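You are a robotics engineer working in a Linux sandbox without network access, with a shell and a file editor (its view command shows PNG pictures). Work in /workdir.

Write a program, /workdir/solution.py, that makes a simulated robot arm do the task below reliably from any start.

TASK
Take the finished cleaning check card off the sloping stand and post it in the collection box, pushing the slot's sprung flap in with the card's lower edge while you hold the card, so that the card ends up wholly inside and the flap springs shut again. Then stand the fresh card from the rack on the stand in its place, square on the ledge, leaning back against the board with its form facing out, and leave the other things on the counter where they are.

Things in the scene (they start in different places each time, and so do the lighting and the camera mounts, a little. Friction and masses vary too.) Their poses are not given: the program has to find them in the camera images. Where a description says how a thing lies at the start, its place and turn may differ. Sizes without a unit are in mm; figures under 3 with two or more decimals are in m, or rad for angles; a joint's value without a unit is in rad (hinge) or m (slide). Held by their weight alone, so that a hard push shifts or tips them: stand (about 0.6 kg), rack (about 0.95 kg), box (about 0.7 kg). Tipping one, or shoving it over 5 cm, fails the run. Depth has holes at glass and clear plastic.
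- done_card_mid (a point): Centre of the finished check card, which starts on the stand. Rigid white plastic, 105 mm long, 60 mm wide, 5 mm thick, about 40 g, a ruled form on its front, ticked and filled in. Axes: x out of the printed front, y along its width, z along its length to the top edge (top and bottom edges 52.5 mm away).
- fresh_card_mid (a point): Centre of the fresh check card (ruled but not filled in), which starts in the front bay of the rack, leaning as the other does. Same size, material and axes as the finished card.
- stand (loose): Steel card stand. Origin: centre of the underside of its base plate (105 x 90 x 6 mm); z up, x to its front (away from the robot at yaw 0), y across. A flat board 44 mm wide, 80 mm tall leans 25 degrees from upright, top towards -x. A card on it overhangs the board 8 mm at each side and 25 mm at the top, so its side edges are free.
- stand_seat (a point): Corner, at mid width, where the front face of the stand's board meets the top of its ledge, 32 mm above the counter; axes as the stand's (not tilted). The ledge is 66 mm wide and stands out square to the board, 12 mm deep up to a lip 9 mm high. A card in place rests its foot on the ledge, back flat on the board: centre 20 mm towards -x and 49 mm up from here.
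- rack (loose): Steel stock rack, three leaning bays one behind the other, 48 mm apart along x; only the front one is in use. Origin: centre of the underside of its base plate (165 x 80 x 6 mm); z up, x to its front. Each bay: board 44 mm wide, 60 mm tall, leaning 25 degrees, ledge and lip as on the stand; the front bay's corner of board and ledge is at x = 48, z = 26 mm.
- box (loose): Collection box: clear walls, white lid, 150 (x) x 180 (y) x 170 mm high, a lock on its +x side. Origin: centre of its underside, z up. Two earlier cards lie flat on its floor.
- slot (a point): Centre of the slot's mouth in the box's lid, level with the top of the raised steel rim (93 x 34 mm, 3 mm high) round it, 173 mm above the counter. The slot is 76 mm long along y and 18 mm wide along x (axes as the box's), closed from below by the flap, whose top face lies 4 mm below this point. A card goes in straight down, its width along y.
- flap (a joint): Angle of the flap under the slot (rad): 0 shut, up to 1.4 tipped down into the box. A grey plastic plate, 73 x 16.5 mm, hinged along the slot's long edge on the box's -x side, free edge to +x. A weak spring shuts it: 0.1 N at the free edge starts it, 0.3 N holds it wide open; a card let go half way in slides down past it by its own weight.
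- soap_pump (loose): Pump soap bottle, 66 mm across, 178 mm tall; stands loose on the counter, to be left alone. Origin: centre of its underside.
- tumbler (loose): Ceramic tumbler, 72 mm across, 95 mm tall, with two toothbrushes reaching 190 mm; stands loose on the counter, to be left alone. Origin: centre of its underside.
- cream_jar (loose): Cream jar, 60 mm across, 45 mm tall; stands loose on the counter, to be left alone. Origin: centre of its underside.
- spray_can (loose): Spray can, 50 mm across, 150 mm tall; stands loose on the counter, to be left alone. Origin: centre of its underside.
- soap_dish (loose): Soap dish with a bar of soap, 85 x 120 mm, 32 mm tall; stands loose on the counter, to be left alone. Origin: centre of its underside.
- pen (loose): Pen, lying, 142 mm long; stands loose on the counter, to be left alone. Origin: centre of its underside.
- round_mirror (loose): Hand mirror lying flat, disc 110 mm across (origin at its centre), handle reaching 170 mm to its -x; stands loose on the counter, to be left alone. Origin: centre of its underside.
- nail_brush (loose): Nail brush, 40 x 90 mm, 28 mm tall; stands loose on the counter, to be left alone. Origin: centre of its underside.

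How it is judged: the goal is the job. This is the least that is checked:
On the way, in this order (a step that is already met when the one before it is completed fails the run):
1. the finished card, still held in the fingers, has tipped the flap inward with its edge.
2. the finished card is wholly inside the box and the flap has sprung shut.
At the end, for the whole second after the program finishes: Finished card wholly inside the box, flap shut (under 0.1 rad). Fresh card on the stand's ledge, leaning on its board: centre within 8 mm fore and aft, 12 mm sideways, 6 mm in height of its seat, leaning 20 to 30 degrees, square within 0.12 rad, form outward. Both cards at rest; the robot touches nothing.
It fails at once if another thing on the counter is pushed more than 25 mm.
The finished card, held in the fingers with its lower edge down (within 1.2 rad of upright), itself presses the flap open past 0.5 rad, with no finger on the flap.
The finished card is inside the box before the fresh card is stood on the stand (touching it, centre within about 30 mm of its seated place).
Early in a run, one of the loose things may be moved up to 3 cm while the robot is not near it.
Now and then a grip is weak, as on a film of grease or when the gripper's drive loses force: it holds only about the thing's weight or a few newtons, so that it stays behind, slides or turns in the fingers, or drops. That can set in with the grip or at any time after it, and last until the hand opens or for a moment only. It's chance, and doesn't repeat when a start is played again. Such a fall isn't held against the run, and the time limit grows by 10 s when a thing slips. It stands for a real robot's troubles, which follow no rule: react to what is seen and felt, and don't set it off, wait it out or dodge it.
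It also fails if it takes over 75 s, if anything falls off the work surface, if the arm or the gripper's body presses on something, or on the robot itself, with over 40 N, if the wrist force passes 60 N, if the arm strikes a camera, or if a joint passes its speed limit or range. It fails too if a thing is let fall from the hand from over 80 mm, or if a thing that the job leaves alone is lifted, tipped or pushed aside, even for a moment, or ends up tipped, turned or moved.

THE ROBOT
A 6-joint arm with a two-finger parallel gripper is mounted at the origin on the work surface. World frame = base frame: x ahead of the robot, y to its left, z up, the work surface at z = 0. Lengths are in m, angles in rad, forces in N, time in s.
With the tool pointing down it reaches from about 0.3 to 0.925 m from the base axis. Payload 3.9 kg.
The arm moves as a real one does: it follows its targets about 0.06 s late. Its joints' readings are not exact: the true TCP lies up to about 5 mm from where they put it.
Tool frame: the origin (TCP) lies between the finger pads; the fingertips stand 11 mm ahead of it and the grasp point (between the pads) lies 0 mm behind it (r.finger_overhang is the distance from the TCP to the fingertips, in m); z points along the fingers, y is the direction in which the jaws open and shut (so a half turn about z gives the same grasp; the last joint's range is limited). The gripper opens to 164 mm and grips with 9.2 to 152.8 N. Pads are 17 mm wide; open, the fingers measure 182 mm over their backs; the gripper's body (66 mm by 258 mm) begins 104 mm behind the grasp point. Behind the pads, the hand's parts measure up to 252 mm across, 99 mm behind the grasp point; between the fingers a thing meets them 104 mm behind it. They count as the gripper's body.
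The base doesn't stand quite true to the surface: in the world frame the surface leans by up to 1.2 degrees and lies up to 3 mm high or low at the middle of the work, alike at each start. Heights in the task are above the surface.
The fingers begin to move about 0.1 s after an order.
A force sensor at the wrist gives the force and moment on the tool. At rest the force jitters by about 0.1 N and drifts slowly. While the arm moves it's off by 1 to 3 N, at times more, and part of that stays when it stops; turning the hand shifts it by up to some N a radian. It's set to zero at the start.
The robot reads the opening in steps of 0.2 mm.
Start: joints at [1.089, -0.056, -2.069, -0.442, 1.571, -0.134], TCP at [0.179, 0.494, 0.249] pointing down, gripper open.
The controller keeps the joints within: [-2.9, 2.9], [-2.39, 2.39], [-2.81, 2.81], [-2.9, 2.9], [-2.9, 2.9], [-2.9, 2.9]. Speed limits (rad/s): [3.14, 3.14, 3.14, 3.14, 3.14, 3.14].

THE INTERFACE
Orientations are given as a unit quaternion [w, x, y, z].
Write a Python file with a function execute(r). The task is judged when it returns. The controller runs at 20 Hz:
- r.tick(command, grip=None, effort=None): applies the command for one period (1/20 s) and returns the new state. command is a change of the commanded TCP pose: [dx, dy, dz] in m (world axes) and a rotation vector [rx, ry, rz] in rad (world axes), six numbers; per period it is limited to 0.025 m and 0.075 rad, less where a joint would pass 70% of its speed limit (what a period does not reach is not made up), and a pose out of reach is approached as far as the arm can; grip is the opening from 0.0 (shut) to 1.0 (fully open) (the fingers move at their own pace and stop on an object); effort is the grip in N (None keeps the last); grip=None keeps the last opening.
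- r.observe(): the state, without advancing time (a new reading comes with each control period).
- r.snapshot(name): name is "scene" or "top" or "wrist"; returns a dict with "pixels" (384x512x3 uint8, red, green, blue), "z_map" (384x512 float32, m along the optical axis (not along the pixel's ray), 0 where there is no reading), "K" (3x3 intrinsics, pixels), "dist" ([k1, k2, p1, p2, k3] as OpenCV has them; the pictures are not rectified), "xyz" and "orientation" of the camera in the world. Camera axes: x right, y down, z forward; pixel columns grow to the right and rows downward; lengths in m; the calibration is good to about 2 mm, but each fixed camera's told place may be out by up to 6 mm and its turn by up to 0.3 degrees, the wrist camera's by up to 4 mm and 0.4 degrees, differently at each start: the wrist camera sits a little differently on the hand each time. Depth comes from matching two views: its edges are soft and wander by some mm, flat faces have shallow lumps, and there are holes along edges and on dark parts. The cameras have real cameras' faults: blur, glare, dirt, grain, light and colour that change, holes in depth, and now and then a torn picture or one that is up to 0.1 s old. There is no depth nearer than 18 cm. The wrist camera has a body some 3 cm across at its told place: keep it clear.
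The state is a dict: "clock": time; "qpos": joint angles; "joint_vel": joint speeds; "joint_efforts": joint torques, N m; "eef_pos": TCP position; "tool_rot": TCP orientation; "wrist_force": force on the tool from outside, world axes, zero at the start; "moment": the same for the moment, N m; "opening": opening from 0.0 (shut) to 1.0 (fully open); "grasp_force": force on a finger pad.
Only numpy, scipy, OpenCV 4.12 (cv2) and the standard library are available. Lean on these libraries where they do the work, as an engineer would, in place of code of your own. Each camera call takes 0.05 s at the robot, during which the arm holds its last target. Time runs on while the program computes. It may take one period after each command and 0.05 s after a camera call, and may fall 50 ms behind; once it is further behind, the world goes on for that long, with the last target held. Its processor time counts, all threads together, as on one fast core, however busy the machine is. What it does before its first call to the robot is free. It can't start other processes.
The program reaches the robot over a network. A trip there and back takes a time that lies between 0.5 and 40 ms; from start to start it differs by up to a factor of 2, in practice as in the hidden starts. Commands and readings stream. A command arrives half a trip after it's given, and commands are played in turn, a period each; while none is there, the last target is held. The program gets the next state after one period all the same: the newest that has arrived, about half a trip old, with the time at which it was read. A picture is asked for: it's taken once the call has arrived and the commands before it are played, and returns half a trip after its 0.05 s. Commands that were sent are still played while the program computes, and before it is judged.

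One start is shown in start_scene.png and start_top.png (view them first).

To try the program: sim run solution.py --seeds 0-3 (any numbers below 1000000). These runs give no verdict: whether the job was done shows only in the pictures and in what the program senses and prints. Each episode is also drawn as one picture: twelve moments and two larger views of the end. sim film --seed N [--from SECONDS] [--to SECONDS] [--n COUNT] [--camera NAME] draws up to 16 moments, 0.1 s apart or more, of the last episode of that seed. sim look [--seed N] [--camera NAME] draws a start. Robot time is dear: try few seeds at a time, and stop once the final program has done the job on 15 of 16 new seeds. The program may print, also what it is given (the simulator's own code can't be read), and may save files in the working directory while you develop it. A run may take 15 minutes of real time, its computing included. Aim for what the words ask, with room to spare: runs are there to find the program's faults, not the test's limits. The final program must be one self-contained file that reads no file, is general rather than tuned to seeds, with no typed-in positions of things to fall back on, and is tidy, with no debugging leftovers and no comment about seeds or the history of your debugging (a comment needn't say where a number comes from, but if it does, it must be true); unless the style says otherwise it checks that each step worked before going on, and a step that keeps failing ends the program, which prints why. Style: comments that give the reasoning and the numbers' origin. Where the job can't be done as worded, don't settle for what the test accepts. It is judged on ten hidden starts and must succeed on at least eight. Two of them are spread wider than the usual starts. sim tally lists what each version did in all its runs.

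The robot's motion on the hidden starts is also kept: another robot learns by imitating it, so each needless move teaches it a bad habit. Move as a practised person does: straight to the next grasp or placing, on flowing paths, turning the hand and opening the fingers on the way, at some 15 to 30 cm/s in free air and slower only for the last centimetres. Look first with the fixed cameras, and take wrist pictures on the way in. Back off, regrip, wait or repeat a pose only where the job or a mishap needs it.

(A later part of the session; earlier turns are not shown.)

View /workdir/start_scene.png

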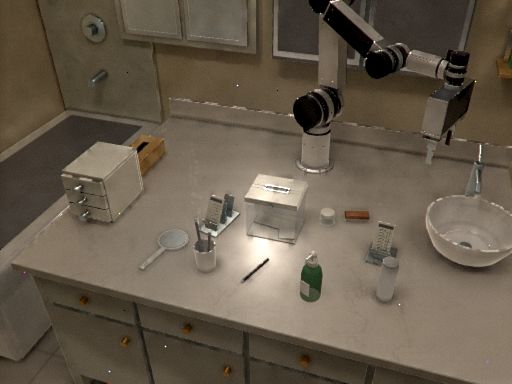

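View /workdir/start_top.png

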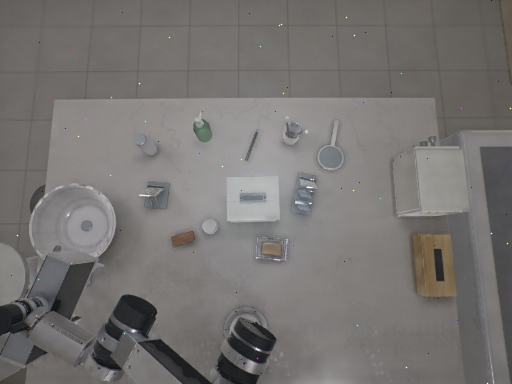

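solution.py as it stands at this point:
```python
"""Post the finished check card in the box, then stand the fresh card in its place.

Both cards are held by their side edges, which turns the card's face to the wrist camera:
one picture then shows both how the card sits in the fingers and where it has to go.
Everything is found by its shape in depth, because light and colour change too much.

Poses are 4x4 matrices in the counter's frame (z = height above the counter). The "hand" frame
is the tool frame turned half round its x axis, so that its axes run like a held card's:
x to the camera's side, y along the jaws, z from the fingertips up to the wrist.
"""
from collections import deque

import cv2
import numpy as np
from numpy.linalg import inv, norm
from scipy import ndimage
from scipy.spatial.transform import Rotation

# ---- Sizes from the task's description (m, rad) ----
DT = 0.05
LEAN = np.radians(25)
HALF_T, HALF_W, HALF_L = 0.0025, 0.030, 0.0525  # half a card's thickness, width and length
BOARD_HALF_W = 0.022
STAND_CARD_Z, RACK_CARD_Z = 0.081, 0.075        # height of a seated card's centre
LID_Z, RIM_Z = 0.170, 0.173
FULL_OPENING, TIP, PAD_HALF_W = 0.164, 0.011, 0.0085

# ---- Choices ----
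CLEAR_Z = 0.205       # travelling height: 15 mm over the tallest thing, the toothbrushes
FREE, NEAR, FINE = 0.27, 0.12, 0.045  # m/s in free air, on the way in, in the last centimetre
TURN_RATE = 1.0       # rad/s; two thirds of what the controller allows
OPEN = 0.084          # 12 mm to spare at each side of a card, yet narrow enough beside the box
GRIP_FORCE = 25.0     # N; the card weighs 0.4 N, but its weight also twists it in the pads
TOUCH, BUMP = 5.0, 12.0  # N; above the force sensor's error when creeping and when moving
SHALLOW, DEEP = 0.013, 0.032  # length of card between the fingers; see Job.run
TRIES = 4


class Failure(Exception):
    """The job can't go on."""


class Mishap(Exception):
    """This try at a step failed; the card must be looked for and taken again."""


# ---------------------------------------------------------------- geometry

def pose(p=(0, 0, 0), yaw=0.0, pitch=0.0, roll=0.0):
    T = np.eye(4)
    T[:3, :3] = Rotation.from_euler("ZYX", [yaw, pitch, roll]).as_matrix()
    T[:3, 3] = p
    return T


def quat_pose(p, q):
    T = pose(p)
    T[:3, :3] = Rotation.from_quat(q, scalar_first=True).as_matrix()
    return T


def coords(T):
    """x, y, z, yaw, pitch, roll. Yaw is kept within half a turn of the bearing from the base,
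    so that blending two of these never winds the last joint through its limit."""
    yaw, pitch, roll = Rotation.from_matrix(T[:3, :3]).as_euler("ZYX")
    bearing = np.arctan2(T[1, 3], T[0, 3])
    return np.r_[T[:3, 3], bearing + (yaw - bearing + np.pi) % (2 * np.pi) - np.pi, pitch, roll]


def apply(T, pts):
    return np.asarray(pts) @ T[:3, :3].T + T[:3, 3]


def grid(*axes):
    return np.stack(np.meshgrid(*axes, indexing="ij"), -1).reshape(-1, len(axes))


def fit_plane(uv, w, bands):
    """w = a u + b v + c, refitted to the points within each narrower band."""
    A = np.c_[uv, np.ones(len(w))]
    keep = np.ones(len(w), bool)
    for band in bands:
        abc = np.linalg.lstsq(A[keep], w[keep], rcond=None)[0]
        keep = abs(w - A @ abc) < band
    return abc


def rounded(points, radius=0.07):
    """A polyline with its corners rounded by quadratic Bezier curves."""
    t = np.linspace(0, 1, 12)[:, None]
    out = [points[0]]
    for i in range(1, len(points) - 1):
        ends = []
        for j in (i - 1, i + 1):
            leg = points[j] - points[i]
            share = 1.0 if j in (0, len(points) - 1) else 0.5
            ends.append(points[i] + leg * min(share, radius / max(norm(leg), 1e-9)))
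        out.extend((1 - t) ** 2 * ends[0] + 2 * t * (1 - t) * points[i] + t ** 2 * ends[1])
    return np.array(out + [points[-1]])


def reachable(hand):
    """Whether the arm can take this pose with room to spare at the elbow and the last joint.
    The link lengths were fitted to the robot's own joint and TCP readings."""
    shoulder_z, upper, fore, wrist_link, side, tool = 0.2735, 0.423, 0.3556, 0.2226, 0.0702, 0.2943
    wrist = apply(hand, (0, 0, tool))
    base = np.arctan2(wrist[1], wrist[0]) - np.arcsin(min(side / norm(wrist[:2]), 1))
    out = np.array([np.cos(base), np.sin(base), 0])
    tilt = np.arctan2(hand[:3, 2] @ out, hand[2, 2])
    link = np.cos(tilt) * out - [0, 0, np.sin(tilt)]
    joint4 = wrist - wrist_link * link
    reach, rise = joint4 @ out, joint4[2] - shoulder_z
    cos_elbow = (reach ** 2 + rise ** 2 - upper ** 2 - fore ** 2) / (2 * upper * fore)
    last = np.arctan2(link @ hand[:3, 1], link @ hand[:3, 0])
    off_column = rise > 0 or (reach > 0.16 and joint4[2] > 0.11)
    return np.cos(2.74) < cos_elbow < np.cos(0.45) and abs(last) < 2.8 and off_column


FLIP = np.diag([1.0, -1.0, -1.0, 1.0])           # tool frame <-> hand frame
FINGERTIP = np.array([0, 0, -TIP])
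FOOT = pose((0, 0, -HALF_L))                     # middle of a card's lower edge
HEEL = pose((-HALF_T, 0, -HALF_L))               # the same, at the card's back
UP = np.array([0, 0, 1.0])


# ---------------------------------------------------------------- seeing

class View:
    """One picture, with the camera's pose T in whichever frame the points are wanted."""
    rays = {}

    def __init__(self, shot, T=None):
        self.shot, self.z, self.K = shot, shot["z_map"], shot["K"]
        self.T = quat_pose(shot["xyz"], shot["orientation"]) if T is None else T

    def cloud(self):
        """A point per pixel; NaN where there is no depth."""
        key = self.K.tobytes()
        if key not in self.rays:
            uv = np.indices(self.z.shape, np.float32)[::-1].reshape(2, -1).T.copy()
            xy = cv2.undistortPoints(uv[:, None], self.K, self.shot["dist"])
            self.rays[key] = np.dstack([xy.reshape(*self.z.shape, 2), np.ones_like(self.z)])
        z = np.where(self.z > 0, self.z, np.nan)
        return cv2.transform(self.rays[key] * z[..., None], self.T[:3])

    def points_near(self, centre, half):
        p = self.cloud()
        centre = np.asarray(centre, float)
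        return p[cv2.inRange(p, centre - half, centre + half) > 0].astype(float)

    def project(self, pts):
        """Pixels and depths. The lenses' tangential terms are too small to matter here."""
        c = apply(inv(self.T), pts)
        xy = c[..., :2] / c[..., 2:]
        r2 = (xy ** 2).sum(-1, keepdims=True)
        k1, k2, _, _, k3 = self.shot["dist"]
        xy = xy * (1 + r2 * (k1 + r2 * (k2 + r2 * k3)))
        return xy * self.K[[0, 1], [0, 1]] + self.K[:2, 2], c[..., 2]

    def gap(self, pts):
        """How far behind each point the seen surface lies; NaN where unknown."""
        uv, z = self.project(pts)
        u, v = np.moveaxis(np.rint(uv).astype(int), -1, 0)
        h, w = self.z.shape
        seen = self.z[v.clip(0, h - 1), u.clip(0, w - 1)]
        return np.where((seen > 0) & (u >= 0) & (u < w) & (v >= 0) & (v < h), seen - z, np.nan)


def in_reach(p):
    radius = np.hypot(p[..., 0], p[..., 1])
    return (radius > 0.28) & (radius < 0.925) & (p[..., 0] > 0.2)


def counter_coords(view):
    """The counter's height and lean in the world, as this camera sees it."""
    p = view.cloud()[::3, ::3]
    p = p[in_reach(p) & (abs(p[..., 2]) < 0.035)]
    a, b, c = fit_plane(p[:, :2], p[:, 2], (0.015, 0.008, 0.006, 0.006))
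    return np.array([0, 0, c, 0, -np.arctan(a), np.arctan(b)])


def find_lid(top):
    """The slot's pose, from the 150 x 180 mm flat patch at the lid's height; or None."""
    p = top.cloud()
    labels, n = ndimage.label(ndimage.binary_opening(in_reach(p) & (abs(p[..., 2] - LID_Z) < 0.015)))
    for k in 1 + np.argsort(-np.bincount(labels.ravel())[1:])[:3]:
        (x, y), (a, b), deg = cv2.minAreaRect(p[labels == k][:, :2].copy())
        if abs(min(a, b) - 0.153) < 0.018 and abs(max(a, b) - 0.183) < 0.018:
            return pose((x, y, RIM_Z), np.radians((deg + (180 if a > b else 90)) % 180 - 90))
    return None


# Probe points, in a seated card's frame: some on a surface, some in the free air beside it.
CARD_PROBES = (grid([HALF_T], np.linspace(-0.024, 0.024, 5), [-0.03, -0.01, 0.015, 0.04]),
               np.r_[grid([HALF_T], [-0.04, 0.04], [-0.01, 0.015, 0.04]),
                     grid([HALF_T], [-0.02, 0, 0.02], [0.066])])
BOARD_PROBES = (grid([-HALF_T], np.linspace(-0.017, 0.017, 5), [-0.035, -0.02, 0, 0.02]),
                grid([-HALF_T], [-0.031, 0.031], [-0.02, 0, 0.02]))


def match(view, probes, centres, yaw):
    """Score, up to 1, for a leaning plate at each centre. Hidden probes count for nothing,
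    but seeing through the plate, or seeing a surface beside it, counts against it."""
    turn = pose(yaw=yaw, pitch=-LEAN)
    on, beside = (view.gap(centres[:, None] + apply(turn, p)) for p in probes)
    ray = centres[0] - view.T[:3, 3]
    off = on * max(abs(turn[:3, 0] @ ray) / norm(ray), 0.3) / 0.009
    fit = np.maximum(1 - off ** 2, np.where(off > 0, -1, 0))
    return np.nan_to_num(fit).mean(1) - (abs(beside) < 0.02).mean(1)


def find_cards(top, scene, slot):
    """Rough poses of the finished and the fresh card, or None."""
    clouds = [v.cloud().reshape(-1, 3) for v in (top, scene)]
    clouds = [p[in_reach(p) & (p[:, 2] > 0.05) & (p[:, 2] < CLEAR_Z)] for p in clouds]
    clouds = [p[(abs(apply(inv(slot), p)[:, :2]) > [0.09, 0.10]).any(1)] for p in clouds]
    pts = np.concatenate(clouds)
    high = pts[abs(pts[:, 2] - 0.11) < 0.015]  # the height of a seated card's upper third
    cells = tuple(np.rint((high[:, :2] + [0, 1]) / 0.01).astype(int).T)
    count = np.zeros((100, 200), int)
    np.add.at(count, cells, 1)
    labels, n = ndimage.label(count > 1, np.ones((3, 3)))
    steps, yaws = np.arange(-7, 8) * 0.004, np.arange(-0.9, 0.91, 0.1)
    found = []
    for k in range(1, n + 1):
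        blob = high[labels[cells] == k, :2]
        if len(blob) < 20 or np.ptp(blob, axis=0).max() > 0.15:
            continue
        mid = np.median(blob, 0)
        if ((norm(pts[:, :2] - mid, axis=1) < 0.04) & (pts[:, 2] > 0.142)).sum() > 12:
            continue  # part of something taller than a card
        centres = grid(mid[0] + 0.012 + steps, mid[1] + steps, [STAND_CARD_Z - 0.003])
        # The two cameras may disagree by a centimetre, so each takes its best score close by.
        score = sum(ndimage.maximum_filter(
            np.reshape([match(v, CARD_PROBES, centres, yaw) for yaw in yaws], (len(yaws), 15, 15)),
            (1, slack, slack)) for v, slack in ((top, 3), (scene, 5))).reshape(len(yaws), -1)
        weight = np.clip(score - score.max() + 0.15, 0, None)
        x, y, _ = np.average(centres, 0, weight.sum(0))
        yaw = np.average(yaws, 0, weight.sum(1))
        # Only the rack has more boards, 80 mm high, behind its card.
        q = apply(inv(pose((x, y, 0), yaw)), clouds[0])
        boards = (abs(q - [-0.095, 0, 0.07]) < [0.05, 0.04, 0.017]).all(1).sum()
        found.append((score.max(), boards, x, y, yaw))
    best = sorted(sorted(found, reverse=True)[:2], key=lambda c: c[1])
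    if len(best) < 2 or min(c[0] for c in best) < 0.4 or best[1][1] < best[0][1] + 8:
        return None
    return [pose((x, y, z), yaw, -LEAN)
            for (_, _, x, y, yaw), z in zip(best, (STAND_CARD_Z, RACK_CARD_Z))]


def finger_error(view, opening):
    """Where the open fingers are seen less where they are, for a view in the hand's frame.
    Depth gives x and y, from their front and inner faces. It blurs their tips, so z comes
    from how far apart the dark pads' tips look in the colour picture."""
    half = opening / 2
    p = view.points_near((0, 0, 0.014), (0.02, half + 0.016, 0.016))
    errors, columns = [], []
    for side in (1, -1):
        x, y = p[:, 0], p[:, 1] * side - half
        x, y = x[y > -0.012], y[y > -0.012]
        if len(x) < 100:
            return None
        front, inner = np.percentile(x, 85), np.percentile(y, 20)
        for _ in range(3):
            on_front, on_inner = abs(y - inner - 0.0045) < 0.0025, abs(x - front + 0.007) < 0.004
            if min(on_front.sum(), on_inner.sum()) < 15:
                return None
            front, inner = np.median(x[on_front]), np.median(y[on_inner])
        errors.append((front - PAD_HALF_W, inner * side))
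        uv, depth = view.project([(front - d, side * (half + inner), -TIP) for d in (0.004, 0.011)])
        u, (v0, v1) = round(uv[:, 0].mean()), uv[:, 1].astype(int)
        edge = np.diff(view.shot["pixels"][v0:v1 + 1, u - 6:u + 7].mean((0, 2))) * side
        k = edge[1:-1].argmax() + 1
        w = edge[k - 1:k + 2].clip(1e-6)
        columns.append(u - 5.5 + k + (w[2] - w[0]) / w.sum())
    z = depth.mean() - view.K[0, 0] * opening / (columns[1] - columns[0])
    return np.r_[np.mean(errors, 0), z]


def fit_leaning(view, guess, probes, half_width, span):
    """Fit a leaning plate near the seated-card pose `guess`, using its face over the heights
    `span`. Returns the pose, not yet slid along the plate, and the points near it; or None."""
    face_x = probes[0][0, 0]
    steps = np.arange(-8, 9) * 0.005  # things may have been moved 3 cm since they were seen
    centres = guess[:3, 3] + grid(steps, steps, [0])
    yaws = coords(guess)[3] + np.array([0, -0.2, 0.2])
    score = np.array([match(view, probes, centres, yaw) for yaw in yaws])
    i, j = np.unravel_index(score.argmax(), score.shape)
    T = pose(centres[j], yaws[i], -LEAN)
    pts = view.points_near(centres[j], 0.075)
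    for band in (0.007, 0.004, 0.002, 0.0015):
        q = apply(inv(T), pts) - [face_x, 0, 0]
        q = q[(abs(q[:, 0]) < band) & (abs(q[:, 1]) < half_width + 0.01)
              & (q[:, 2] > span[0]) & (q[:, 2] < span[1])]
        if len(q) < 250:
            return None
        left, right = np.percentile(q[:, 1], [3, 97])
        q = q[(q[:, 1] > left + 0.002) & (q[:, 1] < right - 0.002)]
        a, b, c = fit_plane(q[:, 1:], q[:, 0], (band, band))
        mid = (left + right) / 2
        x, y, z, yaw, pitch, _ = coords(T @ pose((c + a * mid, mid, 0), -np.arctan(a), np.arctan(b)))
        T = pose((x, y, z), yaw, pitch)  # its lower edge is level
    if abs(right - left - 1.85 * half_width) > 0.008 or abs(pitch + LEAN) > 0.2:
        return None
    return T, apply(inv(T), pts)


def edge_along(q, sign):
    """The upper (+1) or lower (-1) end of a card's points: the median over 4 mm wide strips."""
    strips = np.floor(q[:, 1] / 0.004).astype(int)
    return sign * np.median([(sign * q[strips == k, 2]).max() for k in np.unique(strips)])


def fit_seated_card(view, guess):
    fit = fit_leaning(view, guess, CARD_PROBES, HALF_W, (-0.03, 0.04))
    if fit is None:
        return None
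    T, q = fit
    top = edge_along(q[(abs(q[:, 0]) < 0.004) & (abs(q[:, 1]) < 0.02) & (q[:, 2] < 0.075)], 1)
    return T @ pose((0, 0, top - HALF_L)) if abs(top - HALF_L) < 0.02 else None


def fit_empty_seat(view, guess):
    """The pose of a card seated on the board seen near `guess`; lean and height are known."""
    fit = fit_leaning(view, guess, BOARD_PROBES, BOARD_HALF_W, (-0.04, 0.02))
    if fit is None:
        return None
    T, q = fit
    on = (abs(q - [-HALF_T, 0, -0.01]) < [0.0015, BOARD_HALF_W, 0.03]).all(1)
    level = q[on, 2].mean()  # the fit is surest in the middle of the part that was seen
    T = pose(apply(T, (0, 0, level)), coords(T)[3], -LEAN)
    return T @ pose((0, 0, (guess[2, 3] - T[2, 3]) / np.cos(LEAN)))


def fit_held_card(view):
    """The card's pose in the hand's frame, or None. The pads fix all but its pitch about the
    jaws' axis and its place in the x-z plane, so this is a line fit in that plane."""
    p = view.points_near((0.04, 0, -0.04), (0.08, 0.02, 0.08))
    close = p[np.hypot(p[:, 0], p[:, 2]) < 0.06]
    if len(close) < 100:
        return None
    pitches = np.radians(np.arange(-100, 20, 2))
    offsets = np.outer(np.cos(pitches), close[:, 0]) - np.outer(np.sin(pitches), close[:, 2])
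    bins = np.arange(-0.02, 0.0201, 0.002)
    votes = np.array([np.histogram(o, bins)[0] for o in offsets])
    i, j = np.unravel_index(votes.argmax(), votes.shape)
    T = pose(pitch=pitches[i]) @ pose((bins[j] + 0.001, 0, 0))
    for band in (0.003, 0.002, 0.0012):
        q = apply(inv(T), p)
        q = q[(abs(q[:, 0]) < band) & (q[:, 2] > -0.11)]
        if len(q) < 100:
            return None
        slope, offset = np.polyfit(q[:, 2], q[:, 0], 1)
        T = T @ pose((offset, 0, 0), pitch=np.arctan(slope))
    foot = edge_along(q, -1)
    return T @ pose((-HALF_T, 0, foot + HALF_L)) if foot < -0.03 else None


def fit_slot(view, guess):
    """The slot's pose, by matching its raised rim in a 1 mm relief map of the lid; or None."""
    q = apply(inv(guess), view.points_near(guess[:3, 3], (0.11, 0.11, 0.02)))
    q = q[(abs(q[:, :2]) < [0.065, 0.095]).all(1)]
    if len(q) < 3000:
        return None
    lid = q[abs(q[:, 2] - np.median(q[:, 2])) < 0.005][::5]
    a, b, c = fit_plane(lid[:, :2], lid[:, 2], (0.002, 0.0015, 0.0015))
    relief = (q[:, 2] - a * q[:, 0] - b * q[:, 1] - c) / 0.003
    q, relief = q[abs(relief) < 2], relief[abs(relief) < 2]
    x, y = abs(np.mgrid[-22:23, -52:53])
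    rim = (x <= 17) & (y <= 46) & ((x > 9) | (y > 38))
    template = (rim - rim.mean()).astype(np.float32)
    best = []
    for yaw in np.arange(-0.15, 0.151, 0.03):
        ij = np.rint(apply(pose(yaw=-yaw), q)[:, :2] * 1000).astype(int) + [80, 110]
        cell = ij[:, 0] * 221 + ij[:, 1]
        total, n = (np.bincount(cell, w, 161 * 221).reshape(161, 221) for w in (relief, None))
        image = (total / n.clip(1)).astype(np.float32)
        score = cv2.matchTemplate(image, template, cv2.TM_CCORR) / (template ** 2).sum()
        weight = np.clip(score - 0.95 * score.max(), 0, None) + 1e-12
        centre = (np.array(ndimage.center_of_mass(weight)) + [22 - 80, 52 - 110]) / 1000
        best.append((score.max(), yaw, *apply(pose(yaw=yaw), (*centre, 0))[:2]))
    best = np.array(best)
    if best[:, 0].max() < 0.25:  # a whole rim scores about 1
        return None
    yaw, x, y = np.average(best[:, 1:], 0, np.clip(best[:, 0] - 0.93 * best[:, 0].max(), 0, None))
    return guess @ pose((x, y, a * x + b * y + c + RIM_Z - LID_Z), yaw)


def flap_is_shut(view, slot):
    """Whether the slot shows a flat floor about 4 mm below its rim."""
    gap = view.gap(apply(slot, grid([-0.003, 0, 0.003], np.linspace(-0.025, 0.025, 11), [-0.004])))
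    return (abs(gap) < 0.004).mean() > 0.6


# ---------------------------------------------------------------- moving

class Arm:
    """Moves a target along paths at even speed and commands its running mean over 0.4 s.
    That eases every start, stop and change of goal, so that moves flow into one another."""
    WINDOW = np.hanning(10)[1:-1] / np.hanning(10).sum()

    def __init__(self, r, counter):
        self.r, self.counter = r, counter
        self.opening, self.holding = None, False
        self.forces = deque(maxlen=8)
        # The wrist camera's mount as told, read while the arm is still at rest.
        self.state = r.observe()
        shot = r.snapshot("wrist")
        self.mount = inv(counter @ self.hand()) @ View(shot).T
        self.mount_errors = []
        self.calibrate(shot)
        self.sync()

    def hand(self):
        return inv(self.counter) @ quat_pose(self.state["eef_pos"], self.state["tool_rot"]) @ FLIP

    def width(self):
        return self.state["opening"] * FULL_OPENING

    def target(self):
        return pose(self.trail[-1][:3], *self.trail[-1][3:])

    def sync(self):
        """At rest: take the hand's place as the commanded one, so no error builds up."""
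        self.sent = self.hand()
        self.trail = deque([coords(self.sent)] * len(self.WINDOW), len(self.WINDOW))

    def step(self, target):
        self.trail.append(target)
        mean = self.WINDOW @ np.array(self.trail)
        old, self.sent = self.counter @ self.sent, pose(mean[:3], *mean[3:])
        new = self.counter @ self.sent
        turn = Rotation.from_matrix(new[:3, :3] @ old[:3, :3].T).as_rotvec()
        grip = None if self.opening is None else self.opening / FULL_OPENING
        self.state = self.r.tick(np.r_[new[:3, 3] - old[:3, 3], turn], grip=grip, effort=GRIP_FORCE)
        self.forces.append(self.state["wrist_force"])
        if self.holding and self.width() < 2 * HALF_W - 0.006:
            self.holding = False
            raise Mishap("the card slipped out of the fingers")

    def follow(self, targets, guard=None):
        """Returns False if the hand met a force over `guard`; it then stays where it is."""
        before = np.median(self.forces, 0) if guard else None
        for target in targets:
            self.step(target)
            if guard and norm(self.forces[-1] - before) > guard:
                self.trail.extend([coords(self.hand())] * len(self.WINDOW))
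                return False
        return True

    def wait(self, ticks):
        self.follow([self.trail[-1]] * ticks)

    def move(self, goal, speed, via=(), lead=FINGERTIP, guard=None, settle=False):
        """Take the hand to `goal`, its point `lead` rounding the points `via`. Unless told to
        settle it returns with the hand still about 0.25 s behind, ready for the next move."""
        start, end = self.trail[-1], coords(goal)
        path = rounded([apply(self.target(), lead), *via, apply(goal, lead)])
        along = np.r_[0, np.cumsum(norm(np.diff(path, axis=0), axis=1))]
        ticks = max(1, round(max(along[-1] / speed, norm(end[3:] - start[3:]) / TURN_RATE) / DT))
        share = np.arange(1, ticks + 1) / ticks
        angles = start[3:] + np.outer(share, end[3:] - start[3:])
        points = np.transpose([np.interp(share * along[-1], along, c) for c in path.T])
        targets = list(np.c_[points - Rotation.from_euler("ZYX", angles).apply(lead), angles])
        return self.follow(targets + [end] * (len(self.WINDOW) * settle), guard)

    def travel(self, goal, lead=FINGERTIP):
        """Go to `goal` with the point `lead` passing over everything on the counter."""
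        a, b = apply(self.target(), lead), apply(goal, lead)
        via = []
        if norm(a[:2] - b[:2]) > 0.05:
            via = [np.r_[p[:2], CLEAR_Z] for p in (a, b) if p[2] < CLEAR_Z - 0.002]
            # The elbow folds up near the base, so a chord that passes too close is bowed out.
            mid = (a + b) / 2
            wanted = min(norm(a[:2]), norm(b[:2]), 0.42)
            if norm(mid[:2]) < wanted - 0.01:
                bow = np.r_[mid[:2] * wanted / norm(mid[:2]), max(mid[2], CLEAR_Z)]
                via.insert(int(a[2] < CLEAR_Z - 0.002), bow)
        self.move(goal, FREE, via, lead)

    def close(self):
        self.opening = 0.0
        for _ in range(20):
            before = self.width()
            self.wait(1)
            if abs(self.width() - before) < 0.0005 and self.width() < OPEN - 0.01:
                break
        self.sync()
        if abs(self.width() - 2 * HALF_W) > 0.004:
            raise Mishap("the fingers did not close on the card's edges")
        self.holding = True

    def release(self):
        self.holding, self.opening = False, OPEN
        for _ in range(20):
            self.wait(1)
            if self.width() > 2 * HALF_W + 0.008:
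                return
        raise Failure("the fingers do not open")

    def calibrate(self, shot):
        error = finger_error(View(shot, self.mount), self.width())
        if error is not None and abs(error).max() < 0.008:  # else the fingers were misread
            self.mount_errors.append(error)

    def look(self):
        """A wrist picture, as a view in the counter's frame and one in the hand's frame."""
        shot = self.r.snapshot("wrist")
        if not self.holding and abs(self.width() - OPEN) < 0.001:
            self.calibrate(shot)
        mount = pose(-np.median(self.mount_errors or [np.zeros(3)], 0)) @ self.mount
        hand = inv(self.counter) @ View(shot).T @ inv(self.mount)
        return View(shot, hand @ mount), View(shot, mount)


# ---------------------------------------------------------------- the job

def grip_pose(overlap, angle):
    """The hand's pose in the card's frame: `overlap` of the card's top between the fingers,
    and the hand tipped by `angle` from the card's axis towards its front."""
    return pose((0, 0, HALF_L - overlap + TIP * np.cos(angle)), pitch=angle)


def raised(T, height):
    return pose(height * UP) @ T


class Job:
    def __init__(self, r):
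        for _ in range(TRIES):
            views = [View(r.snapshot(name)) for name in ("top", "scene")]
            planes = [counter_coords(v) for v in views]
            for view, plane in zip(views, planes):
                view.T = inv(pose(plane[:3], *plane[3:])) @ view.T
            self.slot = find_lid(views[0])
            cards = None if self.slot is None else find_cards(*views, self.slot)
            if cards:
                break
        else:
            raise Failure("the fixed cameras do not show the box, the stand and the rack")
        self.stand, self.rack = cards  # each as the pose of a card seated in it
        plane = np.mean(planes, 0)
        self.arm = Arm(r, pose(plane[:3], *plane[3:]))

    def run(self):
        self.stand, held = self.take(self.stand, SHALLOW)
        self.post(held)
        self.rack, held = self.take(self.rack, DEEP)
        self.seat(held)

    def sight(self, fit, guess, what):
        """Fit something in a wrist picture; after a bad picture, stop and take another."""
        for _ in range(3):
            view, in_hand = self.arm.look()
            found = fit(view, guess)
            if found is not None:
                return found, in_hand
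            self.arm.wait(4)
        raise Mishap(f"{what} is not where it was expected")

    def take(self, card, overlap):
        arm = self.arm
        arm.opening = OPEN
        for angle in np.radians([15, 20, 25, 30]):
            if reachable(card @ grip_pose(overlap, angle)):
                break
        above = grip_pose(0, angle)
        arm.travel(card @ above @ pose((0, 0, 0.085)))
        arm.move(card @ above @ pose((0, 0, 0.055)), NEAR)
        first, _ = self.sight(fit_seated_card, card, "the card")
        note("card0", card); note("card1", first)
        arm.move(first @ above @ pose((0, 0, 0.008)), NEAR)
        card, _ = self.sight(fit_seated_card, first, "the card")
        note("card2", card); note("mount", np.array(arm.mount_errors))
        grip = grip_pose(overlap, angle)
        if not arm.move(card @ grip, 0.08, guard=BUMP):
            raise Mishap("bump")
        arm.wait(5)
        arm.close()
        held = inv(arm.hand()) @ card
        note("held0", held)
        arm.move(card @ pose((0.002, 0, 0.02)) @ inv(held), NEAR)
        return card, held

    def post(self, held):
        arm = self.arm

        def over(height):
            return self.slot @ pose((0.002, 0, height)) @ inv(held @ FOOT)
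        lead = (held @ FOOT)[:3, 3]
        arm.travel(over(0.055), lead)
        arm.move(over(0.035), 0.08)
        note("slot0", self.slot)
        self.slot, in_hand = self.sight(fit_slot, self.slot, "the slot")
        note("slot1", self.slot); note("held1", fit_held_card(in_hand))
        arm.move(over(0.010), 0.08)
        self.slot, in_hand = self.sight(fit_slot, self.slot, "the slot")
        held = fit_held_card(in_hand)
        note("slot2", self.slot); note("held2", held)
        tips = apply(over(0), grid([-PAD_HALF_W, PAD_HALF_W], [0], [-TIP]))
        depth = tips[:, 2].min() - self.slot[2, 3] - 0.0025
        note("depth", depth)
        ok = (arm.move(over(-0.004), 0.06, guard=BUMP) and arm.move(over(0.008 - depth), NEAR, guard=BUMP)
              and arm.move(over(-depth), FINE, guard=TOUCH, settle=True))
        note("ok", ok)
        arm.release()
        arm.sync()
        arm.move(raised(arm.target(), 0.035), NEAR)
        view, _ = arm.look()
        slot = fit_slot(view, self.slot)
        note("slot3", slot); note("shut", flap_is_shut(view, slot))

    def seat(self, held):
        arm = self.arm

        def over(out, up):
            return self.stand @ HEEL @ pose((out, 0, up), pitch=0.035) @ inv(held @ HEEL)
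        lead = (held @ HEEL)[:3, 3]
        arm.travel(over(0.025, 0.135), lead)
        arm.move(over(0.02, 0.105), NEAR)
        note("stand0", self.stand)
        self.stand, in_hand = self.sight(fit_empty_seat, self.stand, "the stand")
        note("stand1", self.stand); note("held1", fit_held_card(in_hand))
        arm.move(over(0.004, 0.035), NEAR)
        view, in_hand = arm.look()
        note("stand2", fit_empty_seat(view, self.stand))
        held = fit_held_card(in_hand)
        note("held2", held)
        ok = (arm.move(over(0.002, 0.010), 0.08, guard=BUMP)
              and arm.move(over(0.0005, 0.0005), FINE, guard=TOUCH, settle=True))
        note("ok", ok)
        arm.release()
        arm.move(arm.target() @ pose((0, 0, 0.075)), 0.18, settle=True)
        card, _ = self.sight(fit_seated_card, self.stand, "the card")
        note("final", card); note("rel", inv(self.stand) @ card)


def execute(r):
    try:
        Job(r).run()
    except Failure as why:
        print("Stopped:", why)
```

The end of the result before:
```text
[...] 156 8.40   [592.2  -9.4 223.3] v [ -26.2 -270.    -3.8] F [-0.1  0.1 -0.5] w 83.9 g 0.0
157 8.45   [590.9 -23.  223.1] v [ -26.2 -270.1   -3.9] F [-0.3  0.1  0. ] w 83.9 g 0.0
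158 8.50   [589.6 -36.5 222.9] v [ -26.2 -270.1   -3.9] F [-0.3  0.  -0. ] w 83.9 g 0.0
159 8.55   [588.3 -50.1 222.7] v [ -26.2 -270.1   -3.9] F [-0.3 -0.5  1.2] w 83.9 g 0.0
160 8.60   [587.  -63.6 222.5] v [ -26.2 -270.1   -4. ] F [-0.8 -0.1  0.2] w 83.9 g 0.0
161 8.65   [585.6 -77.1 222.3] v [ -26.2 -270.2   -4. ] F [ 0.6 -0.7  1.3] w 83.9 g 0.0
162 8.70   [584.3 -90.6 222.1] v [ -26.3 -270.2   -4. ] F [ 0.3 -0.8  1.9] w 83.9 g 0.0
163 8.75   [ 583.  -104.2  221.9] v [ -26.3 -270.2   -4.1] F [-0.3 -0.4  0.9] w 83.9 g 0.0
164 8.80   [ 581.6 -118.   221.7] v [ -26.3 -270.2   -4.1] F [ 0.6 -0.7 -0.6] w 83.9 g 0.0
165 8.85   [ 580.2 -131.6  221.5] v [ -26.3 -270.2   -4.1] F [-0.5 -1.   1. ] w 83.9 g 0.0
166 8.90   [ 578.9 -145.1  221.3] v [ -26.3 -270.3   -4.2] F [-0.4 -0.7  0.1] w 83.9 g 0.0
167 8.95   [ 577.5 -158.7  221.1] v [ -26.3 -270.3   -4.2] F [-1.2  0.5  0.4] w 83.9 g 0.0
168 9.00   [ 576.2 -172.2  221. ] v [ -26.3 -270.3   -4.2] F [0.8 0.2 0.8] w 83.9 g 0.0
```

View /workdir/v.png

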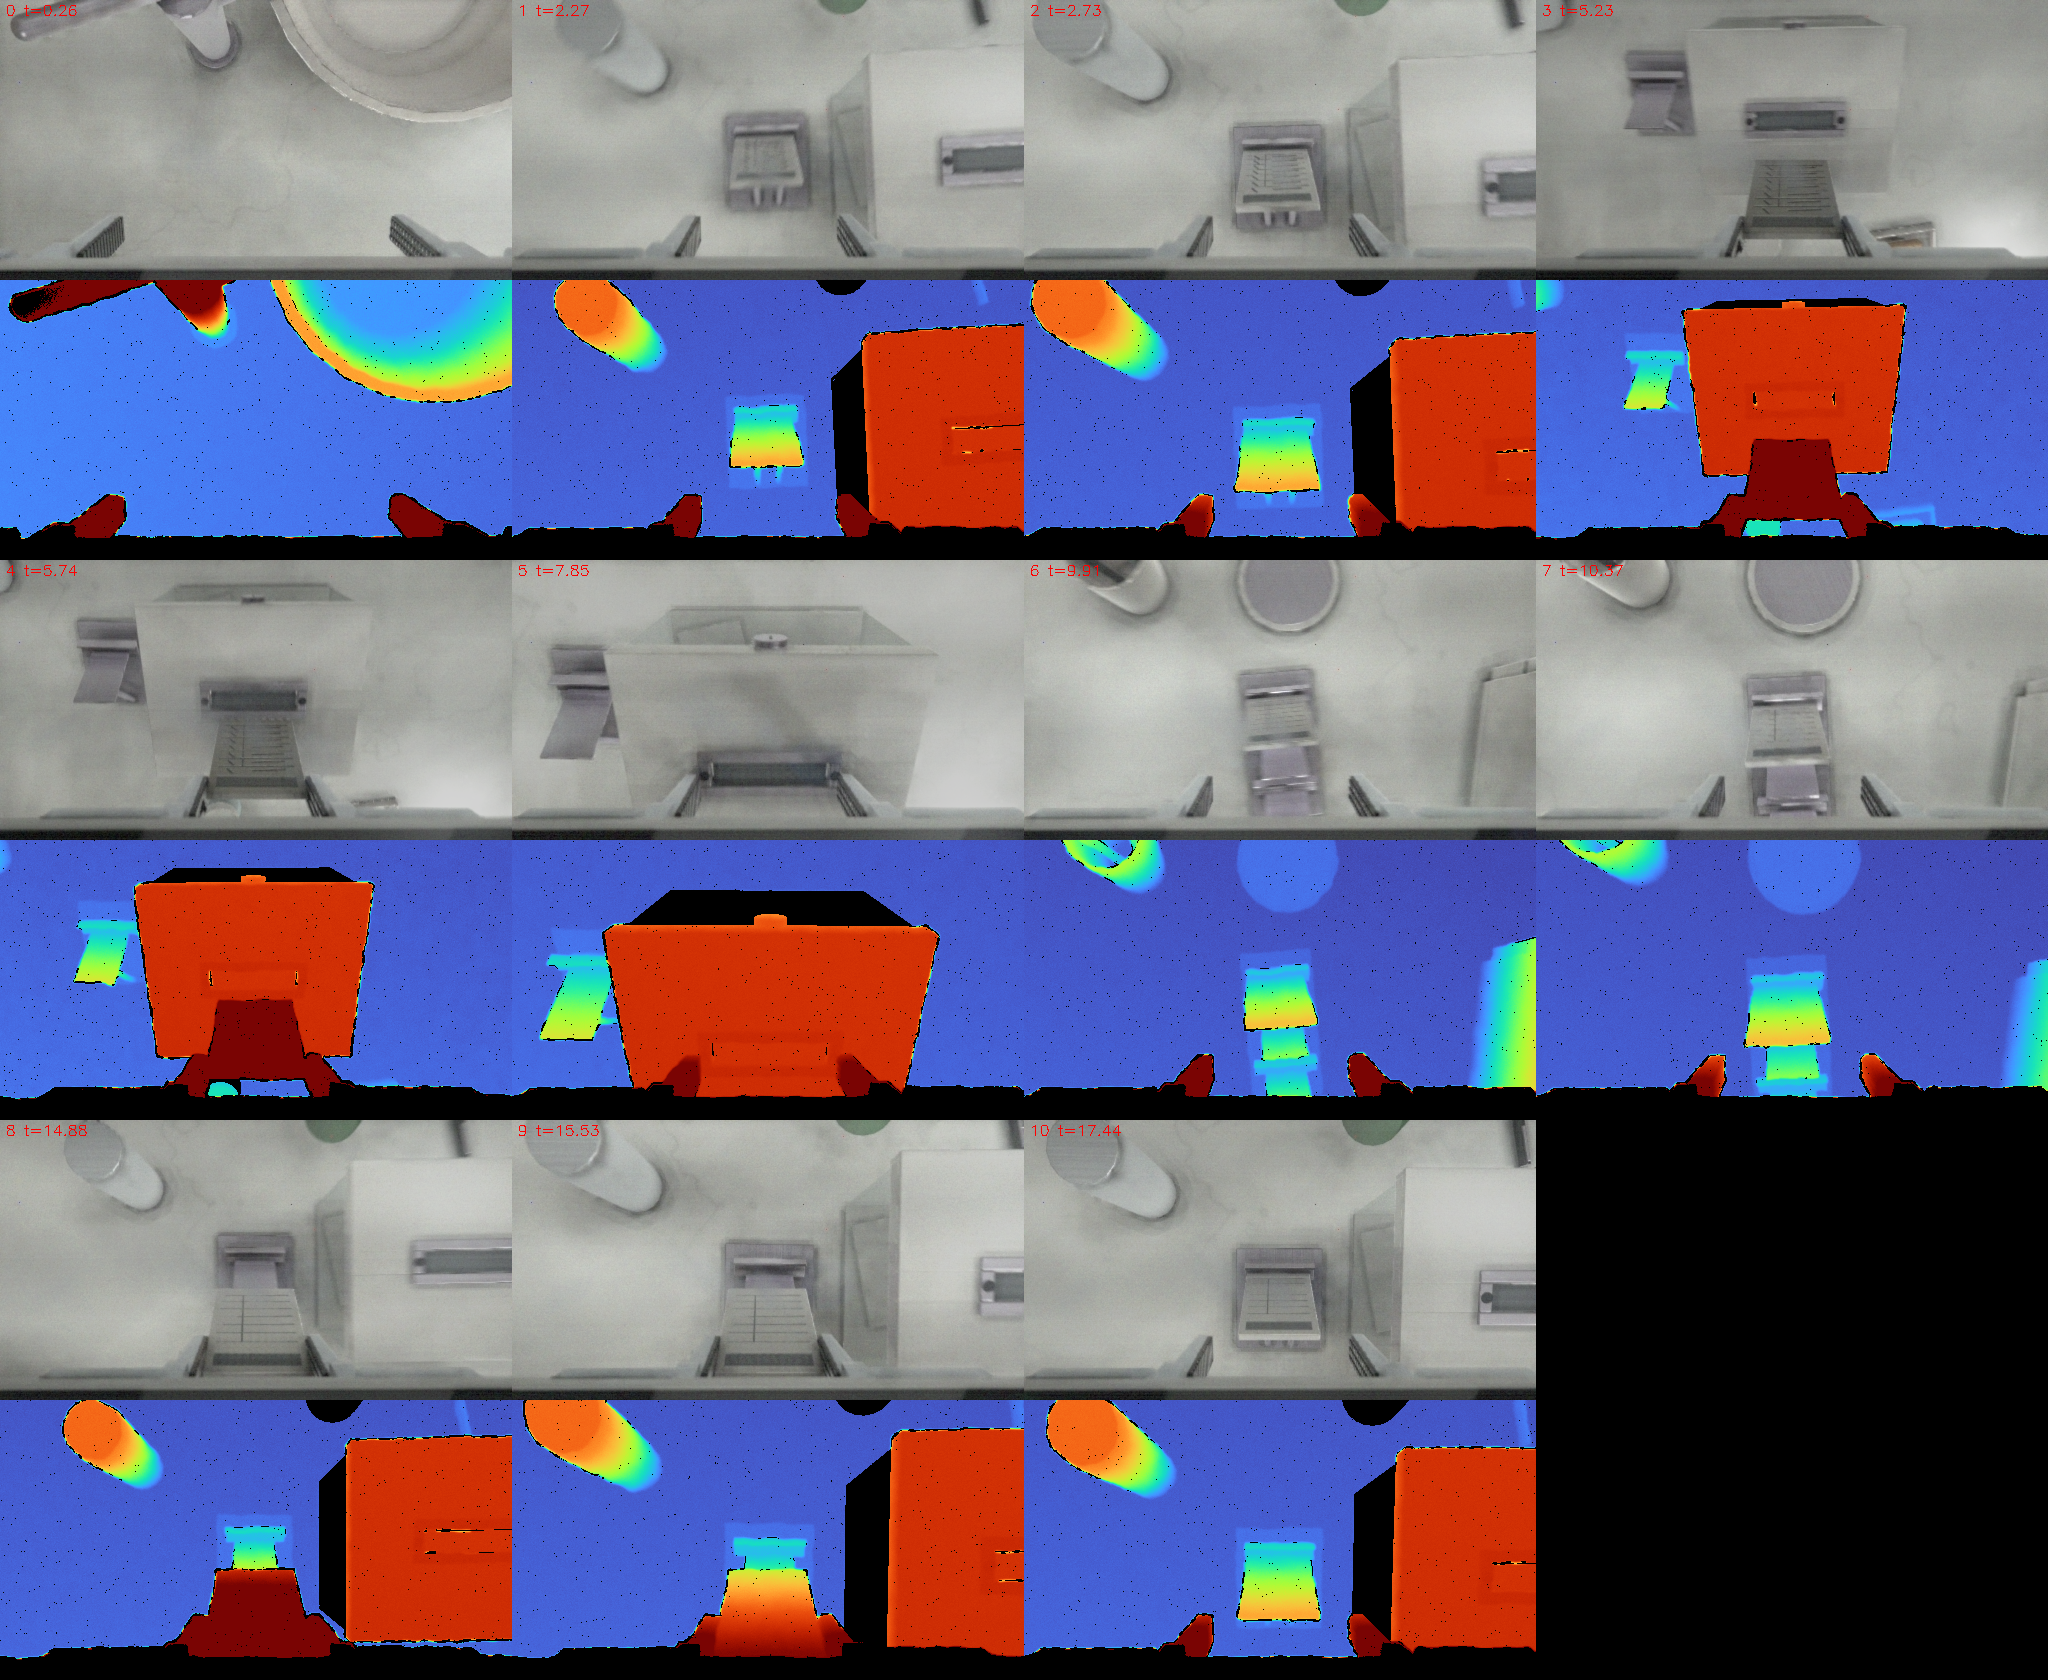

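```bash
cd /workdir; python3 - <<'E'
s=open('solution.py').read()
s=s.replace('''    foot = edge_along(q, -1)
    return T @ pose((-HALF_T, 0, foot + HALF_L)) if foot < -0.03 else None''','''    foot = edge_along(q, -1) - 0.002  # depth rounds this edge off by about 2 mm, as measured
    seen = np.sign(apply(inv(T), view.T[:3, 3])[0])  # a card that swung far shows its back
    return T @ pose((-seen * HALF_T, 0, foot + HALF_L)) if foot < -0.03 else None''')
s=s.replace('''        self.stand, held = self.take(self.stand, SHALLOW)
        self.post(held)
        self.rack, held = self.take(self.rack, DEEP)
        self.seat(held)
''','''      try:
        self.stand, held = self.take(self.stand, SHALLOW)
        self.post(held)
        self.rack, held = self.take(self.rack, DEEP)
        self.seat(held)
      except Mishap as m:
        print("MISHAP", m, self.arm.state["clock"]); a=self.arm; a.holding=False; a.opening=OPEN
        p=a.hand()[:3,3]; a.move(pose((p[0],p[1],0.27)),0.2,settle=True); a.look(); a.r.snapshot("top"); a.r.snapshot("scene")
''')
s=s.replace('''        slot = fit_slot(view, self.slot)
        note("slot3", slot); note("shut", flap_is_shut(view, slot))''','''        note("shut", flap_is_shut(view, self.slot))''')
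s=s.replace('note("mount", np.array(arm.mount_errors))','note("mount", np.array(arm.mount_errors)[:,2])').replace('over(0.0005, 0.0005)','over(0.001, 0.001)')
open('solution.py','w').write(s)
E
cat solution.py rec.py > dev.py; sim run dev.py --seeds 7-14 | grep -v -e drawn -e printed -e card0 -e slot0 -e stand0
```

```text
seed 7: ran (20.79 s, 0.11 s of it while the program computed)
  peaks (forces smoothed over 0.04 s; joint_speed as a share of its limit): {'wrist_N': 4.45, 'joint_speed': 0.36}
    card1 [ 495.5 -317.6   77.9   10.5  -24.8    0. ]
    card2 [ 495.5 -317.9   77.8   10.7  -24.5   -0. ]
    mount [3.0, 2.8, 2.4]
    held0 [ 12.4  -0.3 -49.   -0.  -14.9   0. ]
    slot1 [667.4 -31.6 170.2  -7.4   0.    0. ]
    held1 [ 12.6   0.  -48.6   0.  -15.2   0. ]
    slot2 [667.8 -31.4 170.1  -6.9   0.    0. ]
    held2 [ 12.7   0.  -48.5   0.  -15.1   0. ]
    depth 87.3
    ok True
    shut True
    card1 [463.5 306.3  71.7  -5.2 -24.7  -0. ]
    card2 [463.9 306.7  71.9  -4.8 -24.7   0. ]
    mount [3.0, 2.8, 2.4, 7.9, 2.9, 2.5]
    held0 [  8.1  -0.2 -30.   -0.  -15.    0. ]
    stand1 [ 495.1 -318.3   77.8   10.8  -25.     0. ]
    held1 [  8.5   0.  -30.6   0.  -15.4   0. ]
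    stand2 [ 495.1 -318.8   77.8   11.2  -25.    -0. ]
    held2 [  8.7   0.  -31.3   0.  -15.3   0. ]
    ok True
    final [ 495.4 -318.9   78.1   10.4  -24.2    0. ]
    rel [ 0.3 -0.7  0.2 -0.3  0.8 -0.2]
    rec 7 clock 19.425
seed 8: ran (18.45 s, 0.11 s of it while the program computed)
  peaks (forces smoothed over 0.04 s; joint_speed as a share of its limit): {'wrist_N': 19.6, 'joint_speed': 0.5}
    card1 [556.9 187.3  77.7  -1.6 -24.9   0. ]
    card2 [556.9 187.8  76.6  -3.  -24.6  -0. ]
    mount [2.6, 7.5, 5.9]
    held0 [ 13.   -0.3 -48.9  -0.  -14.9   0. ]
    slot1 [516.8   1.9 168.3   8.9   0.    0. ]
    held1 [ 12.9   0.  -48.2   0.  -15.3   0. ]
    slot2 [516.8   1.8 168.3   9.1   0.    0. ]
    held2 [ 13.3   0.  -49.2   0.  -15.3   0. ]
    depth 88.1
    ok False
    shut True
    card1 [ 527.6 -399.9   71.6   -5.9  -24.7    0. ]
    card2 [ 527.3 -399.7   73.2   -5.8  -24.9   -0. ]
    mount [2.6, 7.5, 5.9, 2.1, 1.7]
    held0 [  9.6  -1.7 -29.2   0.1 -15.1  -0.3]
    stand1 [557.6 184.8  76.6  -2.3 -25.    0. ]
    held1 [ 10.2   0.  -30.9   0.  -15.1   0. ]
    stand2 [557.8 184.8  76.6  -1.2 -25.    0. ]
    held2 [ 10.2   0.  -31.    0.  -14.9   0. ]
    ok False
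    final [557.7 184.3  78.6  -3.  -24.8   0. ]
    rel [ 1.  -0.5  1.7 -0.6  0.2 -0.3]
    rec 4 clock 17.0833
seed 9: ran (18.53 s, 0.1 s of it while the program computed)
  peaks (forces smoothed over 0.04 s; joint_speed as a share of its limit): {'wrist_N': 7.0, 'joint_speed': 0.42}
    card1 [570.3 363.2  81.4  14.  -25.    0. ]
    card2 [569.9 363.2  81.5  13.5 -25.2   0. ]
    mount [2.9, 2.9, 2.9]
    held0 [ 12.4  -0.4 -49.1  -0.  -14.9  -0. ]
    slot1 [565.8  43.5 173.7   9.4   0.    0. ]
    held1 [ 12.1   0.  -48.1   0.  -14.9   0. ]
    slot2 [565.8  43.5 173.7   9.    0.    0. ]
    held2 [ 12.1   0.  -48.2   0.  -15.    0. ]
    depth 86.9
    ok True
    shut True
    card1 [ 550.5 -282.8   77.1  -10.6  -25.3   -0. ]
    card2 [ 550.4 -282.7   77.   -11.   -25.2   -0. ]
    mount [2.9, 2.9, 2.9, 2.9, 3.1, 2.9]
    held0 [  8.3   0.7 -29.8  -0.  -15.1   0.1]
    stand1 [570.9 359.   81.5  14.6 -25.    0. ]
    held1 [  8.7   0.  -31.3   0.  -15.    0. ]
    stand2 [571.2 359.   81.5  13.7 -25.    0. ]
    held2 [  8.6   0.  -31.1   0.  -15.    0. ]
    ok True
    final [570.5 359.2  81.9  13.5 -25.4   0. ]
    rel [-0.1  0.3  0.4 -1.  -0.4 -0.5]
    rec 6 clock 17.175
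seed 10: ran (19.26 s, 0.12 s of it while the program computed)
  peaks (forces smoothed over 0.04 s; joint_speed as a share of its limit): {'wrist_N': 4.5, 'joint_speed': 0.39}
    card1 [ 619.8 -264.3   83.    11.6  -25.     0. ]
    card2 [ 619.6 -264.5   82.9   10.7  -24.8    0. ]
    mount [0.1, -0.1, -1.5]
    held0 [ 12.5  -0.4 -49.   -0.  -14.9   0. ]
    slot1 [551.1   0.4 174.5  -9.6   0.    0. ]
    held1 [ 12.2   0.  -47.1   0.  -14.9   0. ]
    slot2 [551.1   0.3 174.5  -9.4   0.    0. ]
    held2 [ 13.1   0.  -50.3   0.  -14.8   0. ]
    depth 89.1
    ok True
    shut True
    card1 [639.7 243.7  75.9  -3.7 -25.2   0. ]
    card2 [639.8 244.1  75.9  -3.2 -25.    0. ]
    mount [0.1, -0.1, -1.5, 6.8, -0.1, -0.2]
    held0 [  8.2   0.  -29.9  -0.  -15.    0. ]
    stand1 [ 620.2 -266.9   82.9   10.3  -25.    -0. ]
    held1 [  8.6   0.  -30.6   0.  -15.2   0. ]
    stand2 [ 620.1 -267.1   82.9   10.2  -25.    -0. ]
    held2 [  8.8   0.  -31.4   0.  -15.1   0. ]
    ok True
    final [ 619.9 -267.6   83.7   10.6  -24.6    0. ]
    rel [-0.  -0.6  0.8  0.3  0.4  0.1]
    rec 5 clock 17.8917
seed 11: ran (9.71 s, 0.09 s of it while the program computed)
  peaks (forces smoothed over 0.04 s; joint_speed as a share of its limit): {'wrist_N': 9.76, 'joint_speed': 0.35}
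    card1 [508.1 427.8  74.3  -9.8 -25.2   0. ]
    card2 [508.9 428.2  71.4 -10.1 -25.3  -0. ]
    mount [0.6, 7.0, 6.9]
    held0 [ 12.7  -0.5 -49.1   0.  -14.9  -0. ]
    slot1 [516.8 112.9 162.9 -12.2   0.    0. ]
    held1 [ 12.8   0.  -49.6   0.  -14.9   0. ]
    slot2 [516.4 113.3 162.9 -12.7   0.    0. ]
    held2 [ 12.7   0.  -49.2   0.  -14.9   0. ]
    depth 88.0
    ok False
    Stopped: the fingers do not open
    rec 8 clock 8.4
seed 12: ran (19.02 s, 0.1 s of it while the program computed)
  peaks (forces smoothed over 0.04 s; joint_speed as a share of its limit): {'wrist_N': 4.43, 'joint_speed': 0.49}
    card1 [ 554.  -215.    84.9  -10.8  -25.4   -0. ]
    card2 [ 554.1 -215.    84.4  -10.6  -24.7   -0. ]
    mount [4.2, 4.7, 4.6]
    held0 [ 12.7  -0.4 -49.1  -0.  -14.9   0. ]
    slot1 [511.9   7.7 176.6  -8.5   0.    0. ]
    held1 [ 12.8   0.  -49.2   0.  -14.6   0. ]
    slot2 [511.9   7.8 176.5  -8.4   0.    0. ]
    held2 [ 12.9   0.  -49.5   0.  -14.8   0. ]
    depth 88.4
    ok True
    shut True
    card1 [519.8 318.1  78.6   1.9 -25.2   0. ]
    card2 [519.9 318.5  78.4   1.9 -24.7   0. ]
    mount [4.2, 4.7, 4.6, 5.3, 4.7, 4.6]
    held0 [  8.2   0.  -29.9   0.  -15.    0. ]
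    stand1 [ 553.8 -214.6   84.4  -12.6  -25.    -0. ]
    held1 [  8.7   0.  -31.2   0.  -15.1   0. ]
    stand2 None
    held2 [  8.8   0.  -31.6   0.  -15.1   0. ]
    ok True
    final [ 554.  -215.    84.6  -10.6  -24.5    0. ]
    rel [ 0.3 -0.3  0.   1.8  0.5  0.8]
    rec 9 clock 17.6667
seed 13: ran (15.17 s, 0.1 s of it while the program computed)
  peaks (forces smoothed over 0.04 s; joint_speed as a share of its limit): {'wrist_N': 3.51, 'joint_speed': 0.52}
    card1 [ 493.  -177.2   78.3  -13.5  -25.2    0. ]
    card2 [ 492.9 -177.2   78.4  -13.4  -25.     0. ]
    mount [3.8, 3.2, 2.8]
    held0 [ 12.5  -0.2 -49.3   0.  -14.9   0. ]
    slot1 [540.7  51.2 170.1  -6.9   0.    0. ]
    held1 [ 12.3   0.  -48.9   0.  -14.9   0. ]
    slot2 [540.4  52.  170.   -6.5   0.    0. ]
    held2 [ 12.4   0.  -49.1   0.  -14.8   0. ]
    depth 87.8
    ok True
    shut True
    card1 [429.2 414.   72.7   9.4 -25.1   0. ]
    card2 [429.  414.3  72.6   9.5 -25.2  -0. ]
    mount [3.8, 3.2, 2.8, 3.6, 3.5, 2.9]
    held0 [  8.1   0.  -29.9   0.  -15.    0. ]
    MISHAP the card slipped out of the fingers 13.0417
    rec 11 clock 13.6917
seed 14: ran (18.48 s, 0.09 s of it while the program computed)
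  peaks (forces smoothed over 0.04 s; joint_speed as a share of its limit): {'wrist_N': 4.38, 'joint_speed': 0.41}
    card1 [527.3 322.7  79.8   6.4 -25.   -0. ]
    card2 [526.8 322.7  80.3   6.8 -25.    0. ]
    mount [2.6, 1.8, 1.5]
    held0 [ 12.4  -0.3 -49.1  -0.  -14.9   0. ]
    slot1 [671.1 -75.  172.9  11.1   0.    0. ]
    held1 [ 12.8   0.  -49.9   0.  -15.2   0. ]
    slot2 [670.7 -75.5 173.   10.8   0.    0. ]
    held2 [ 12.6   0.  -49.3   0.  -15.1   0. ]
    depth 88.1
    ok True
    shut True
    card1 [ 550.3 -267.8   75.7  -11.7  -25.     0. ]
    card2 [ 550.4 -267.3   75.4  -11.8  -25.1    0. ]
    mount [2.6, 1.8, 1.5, 2.1, 2.2, 1.9]
    held0 [  8.2  -0.  -29.9   0.  -15.   -0. ]
    stand1 [526.4 322.9  80.3   8.  -25.    0. ]
    held1 [  6.5   0.  -31.8   0.  -12.1   0. ]
    stand2 [526.6 322.8  80.3   4.4 -25.    0. ]
    held2 [  6.8   0.  -32.7   0.  -12.2   0. ]
    ok True
    final [526.8 323.9  80.1   7.4 -24.9  -0. ]
    rel [ 0.4  1.  -0.4 -0.6  0.1 -0.3]
    rec 10 clock 17.1167
8 run
```

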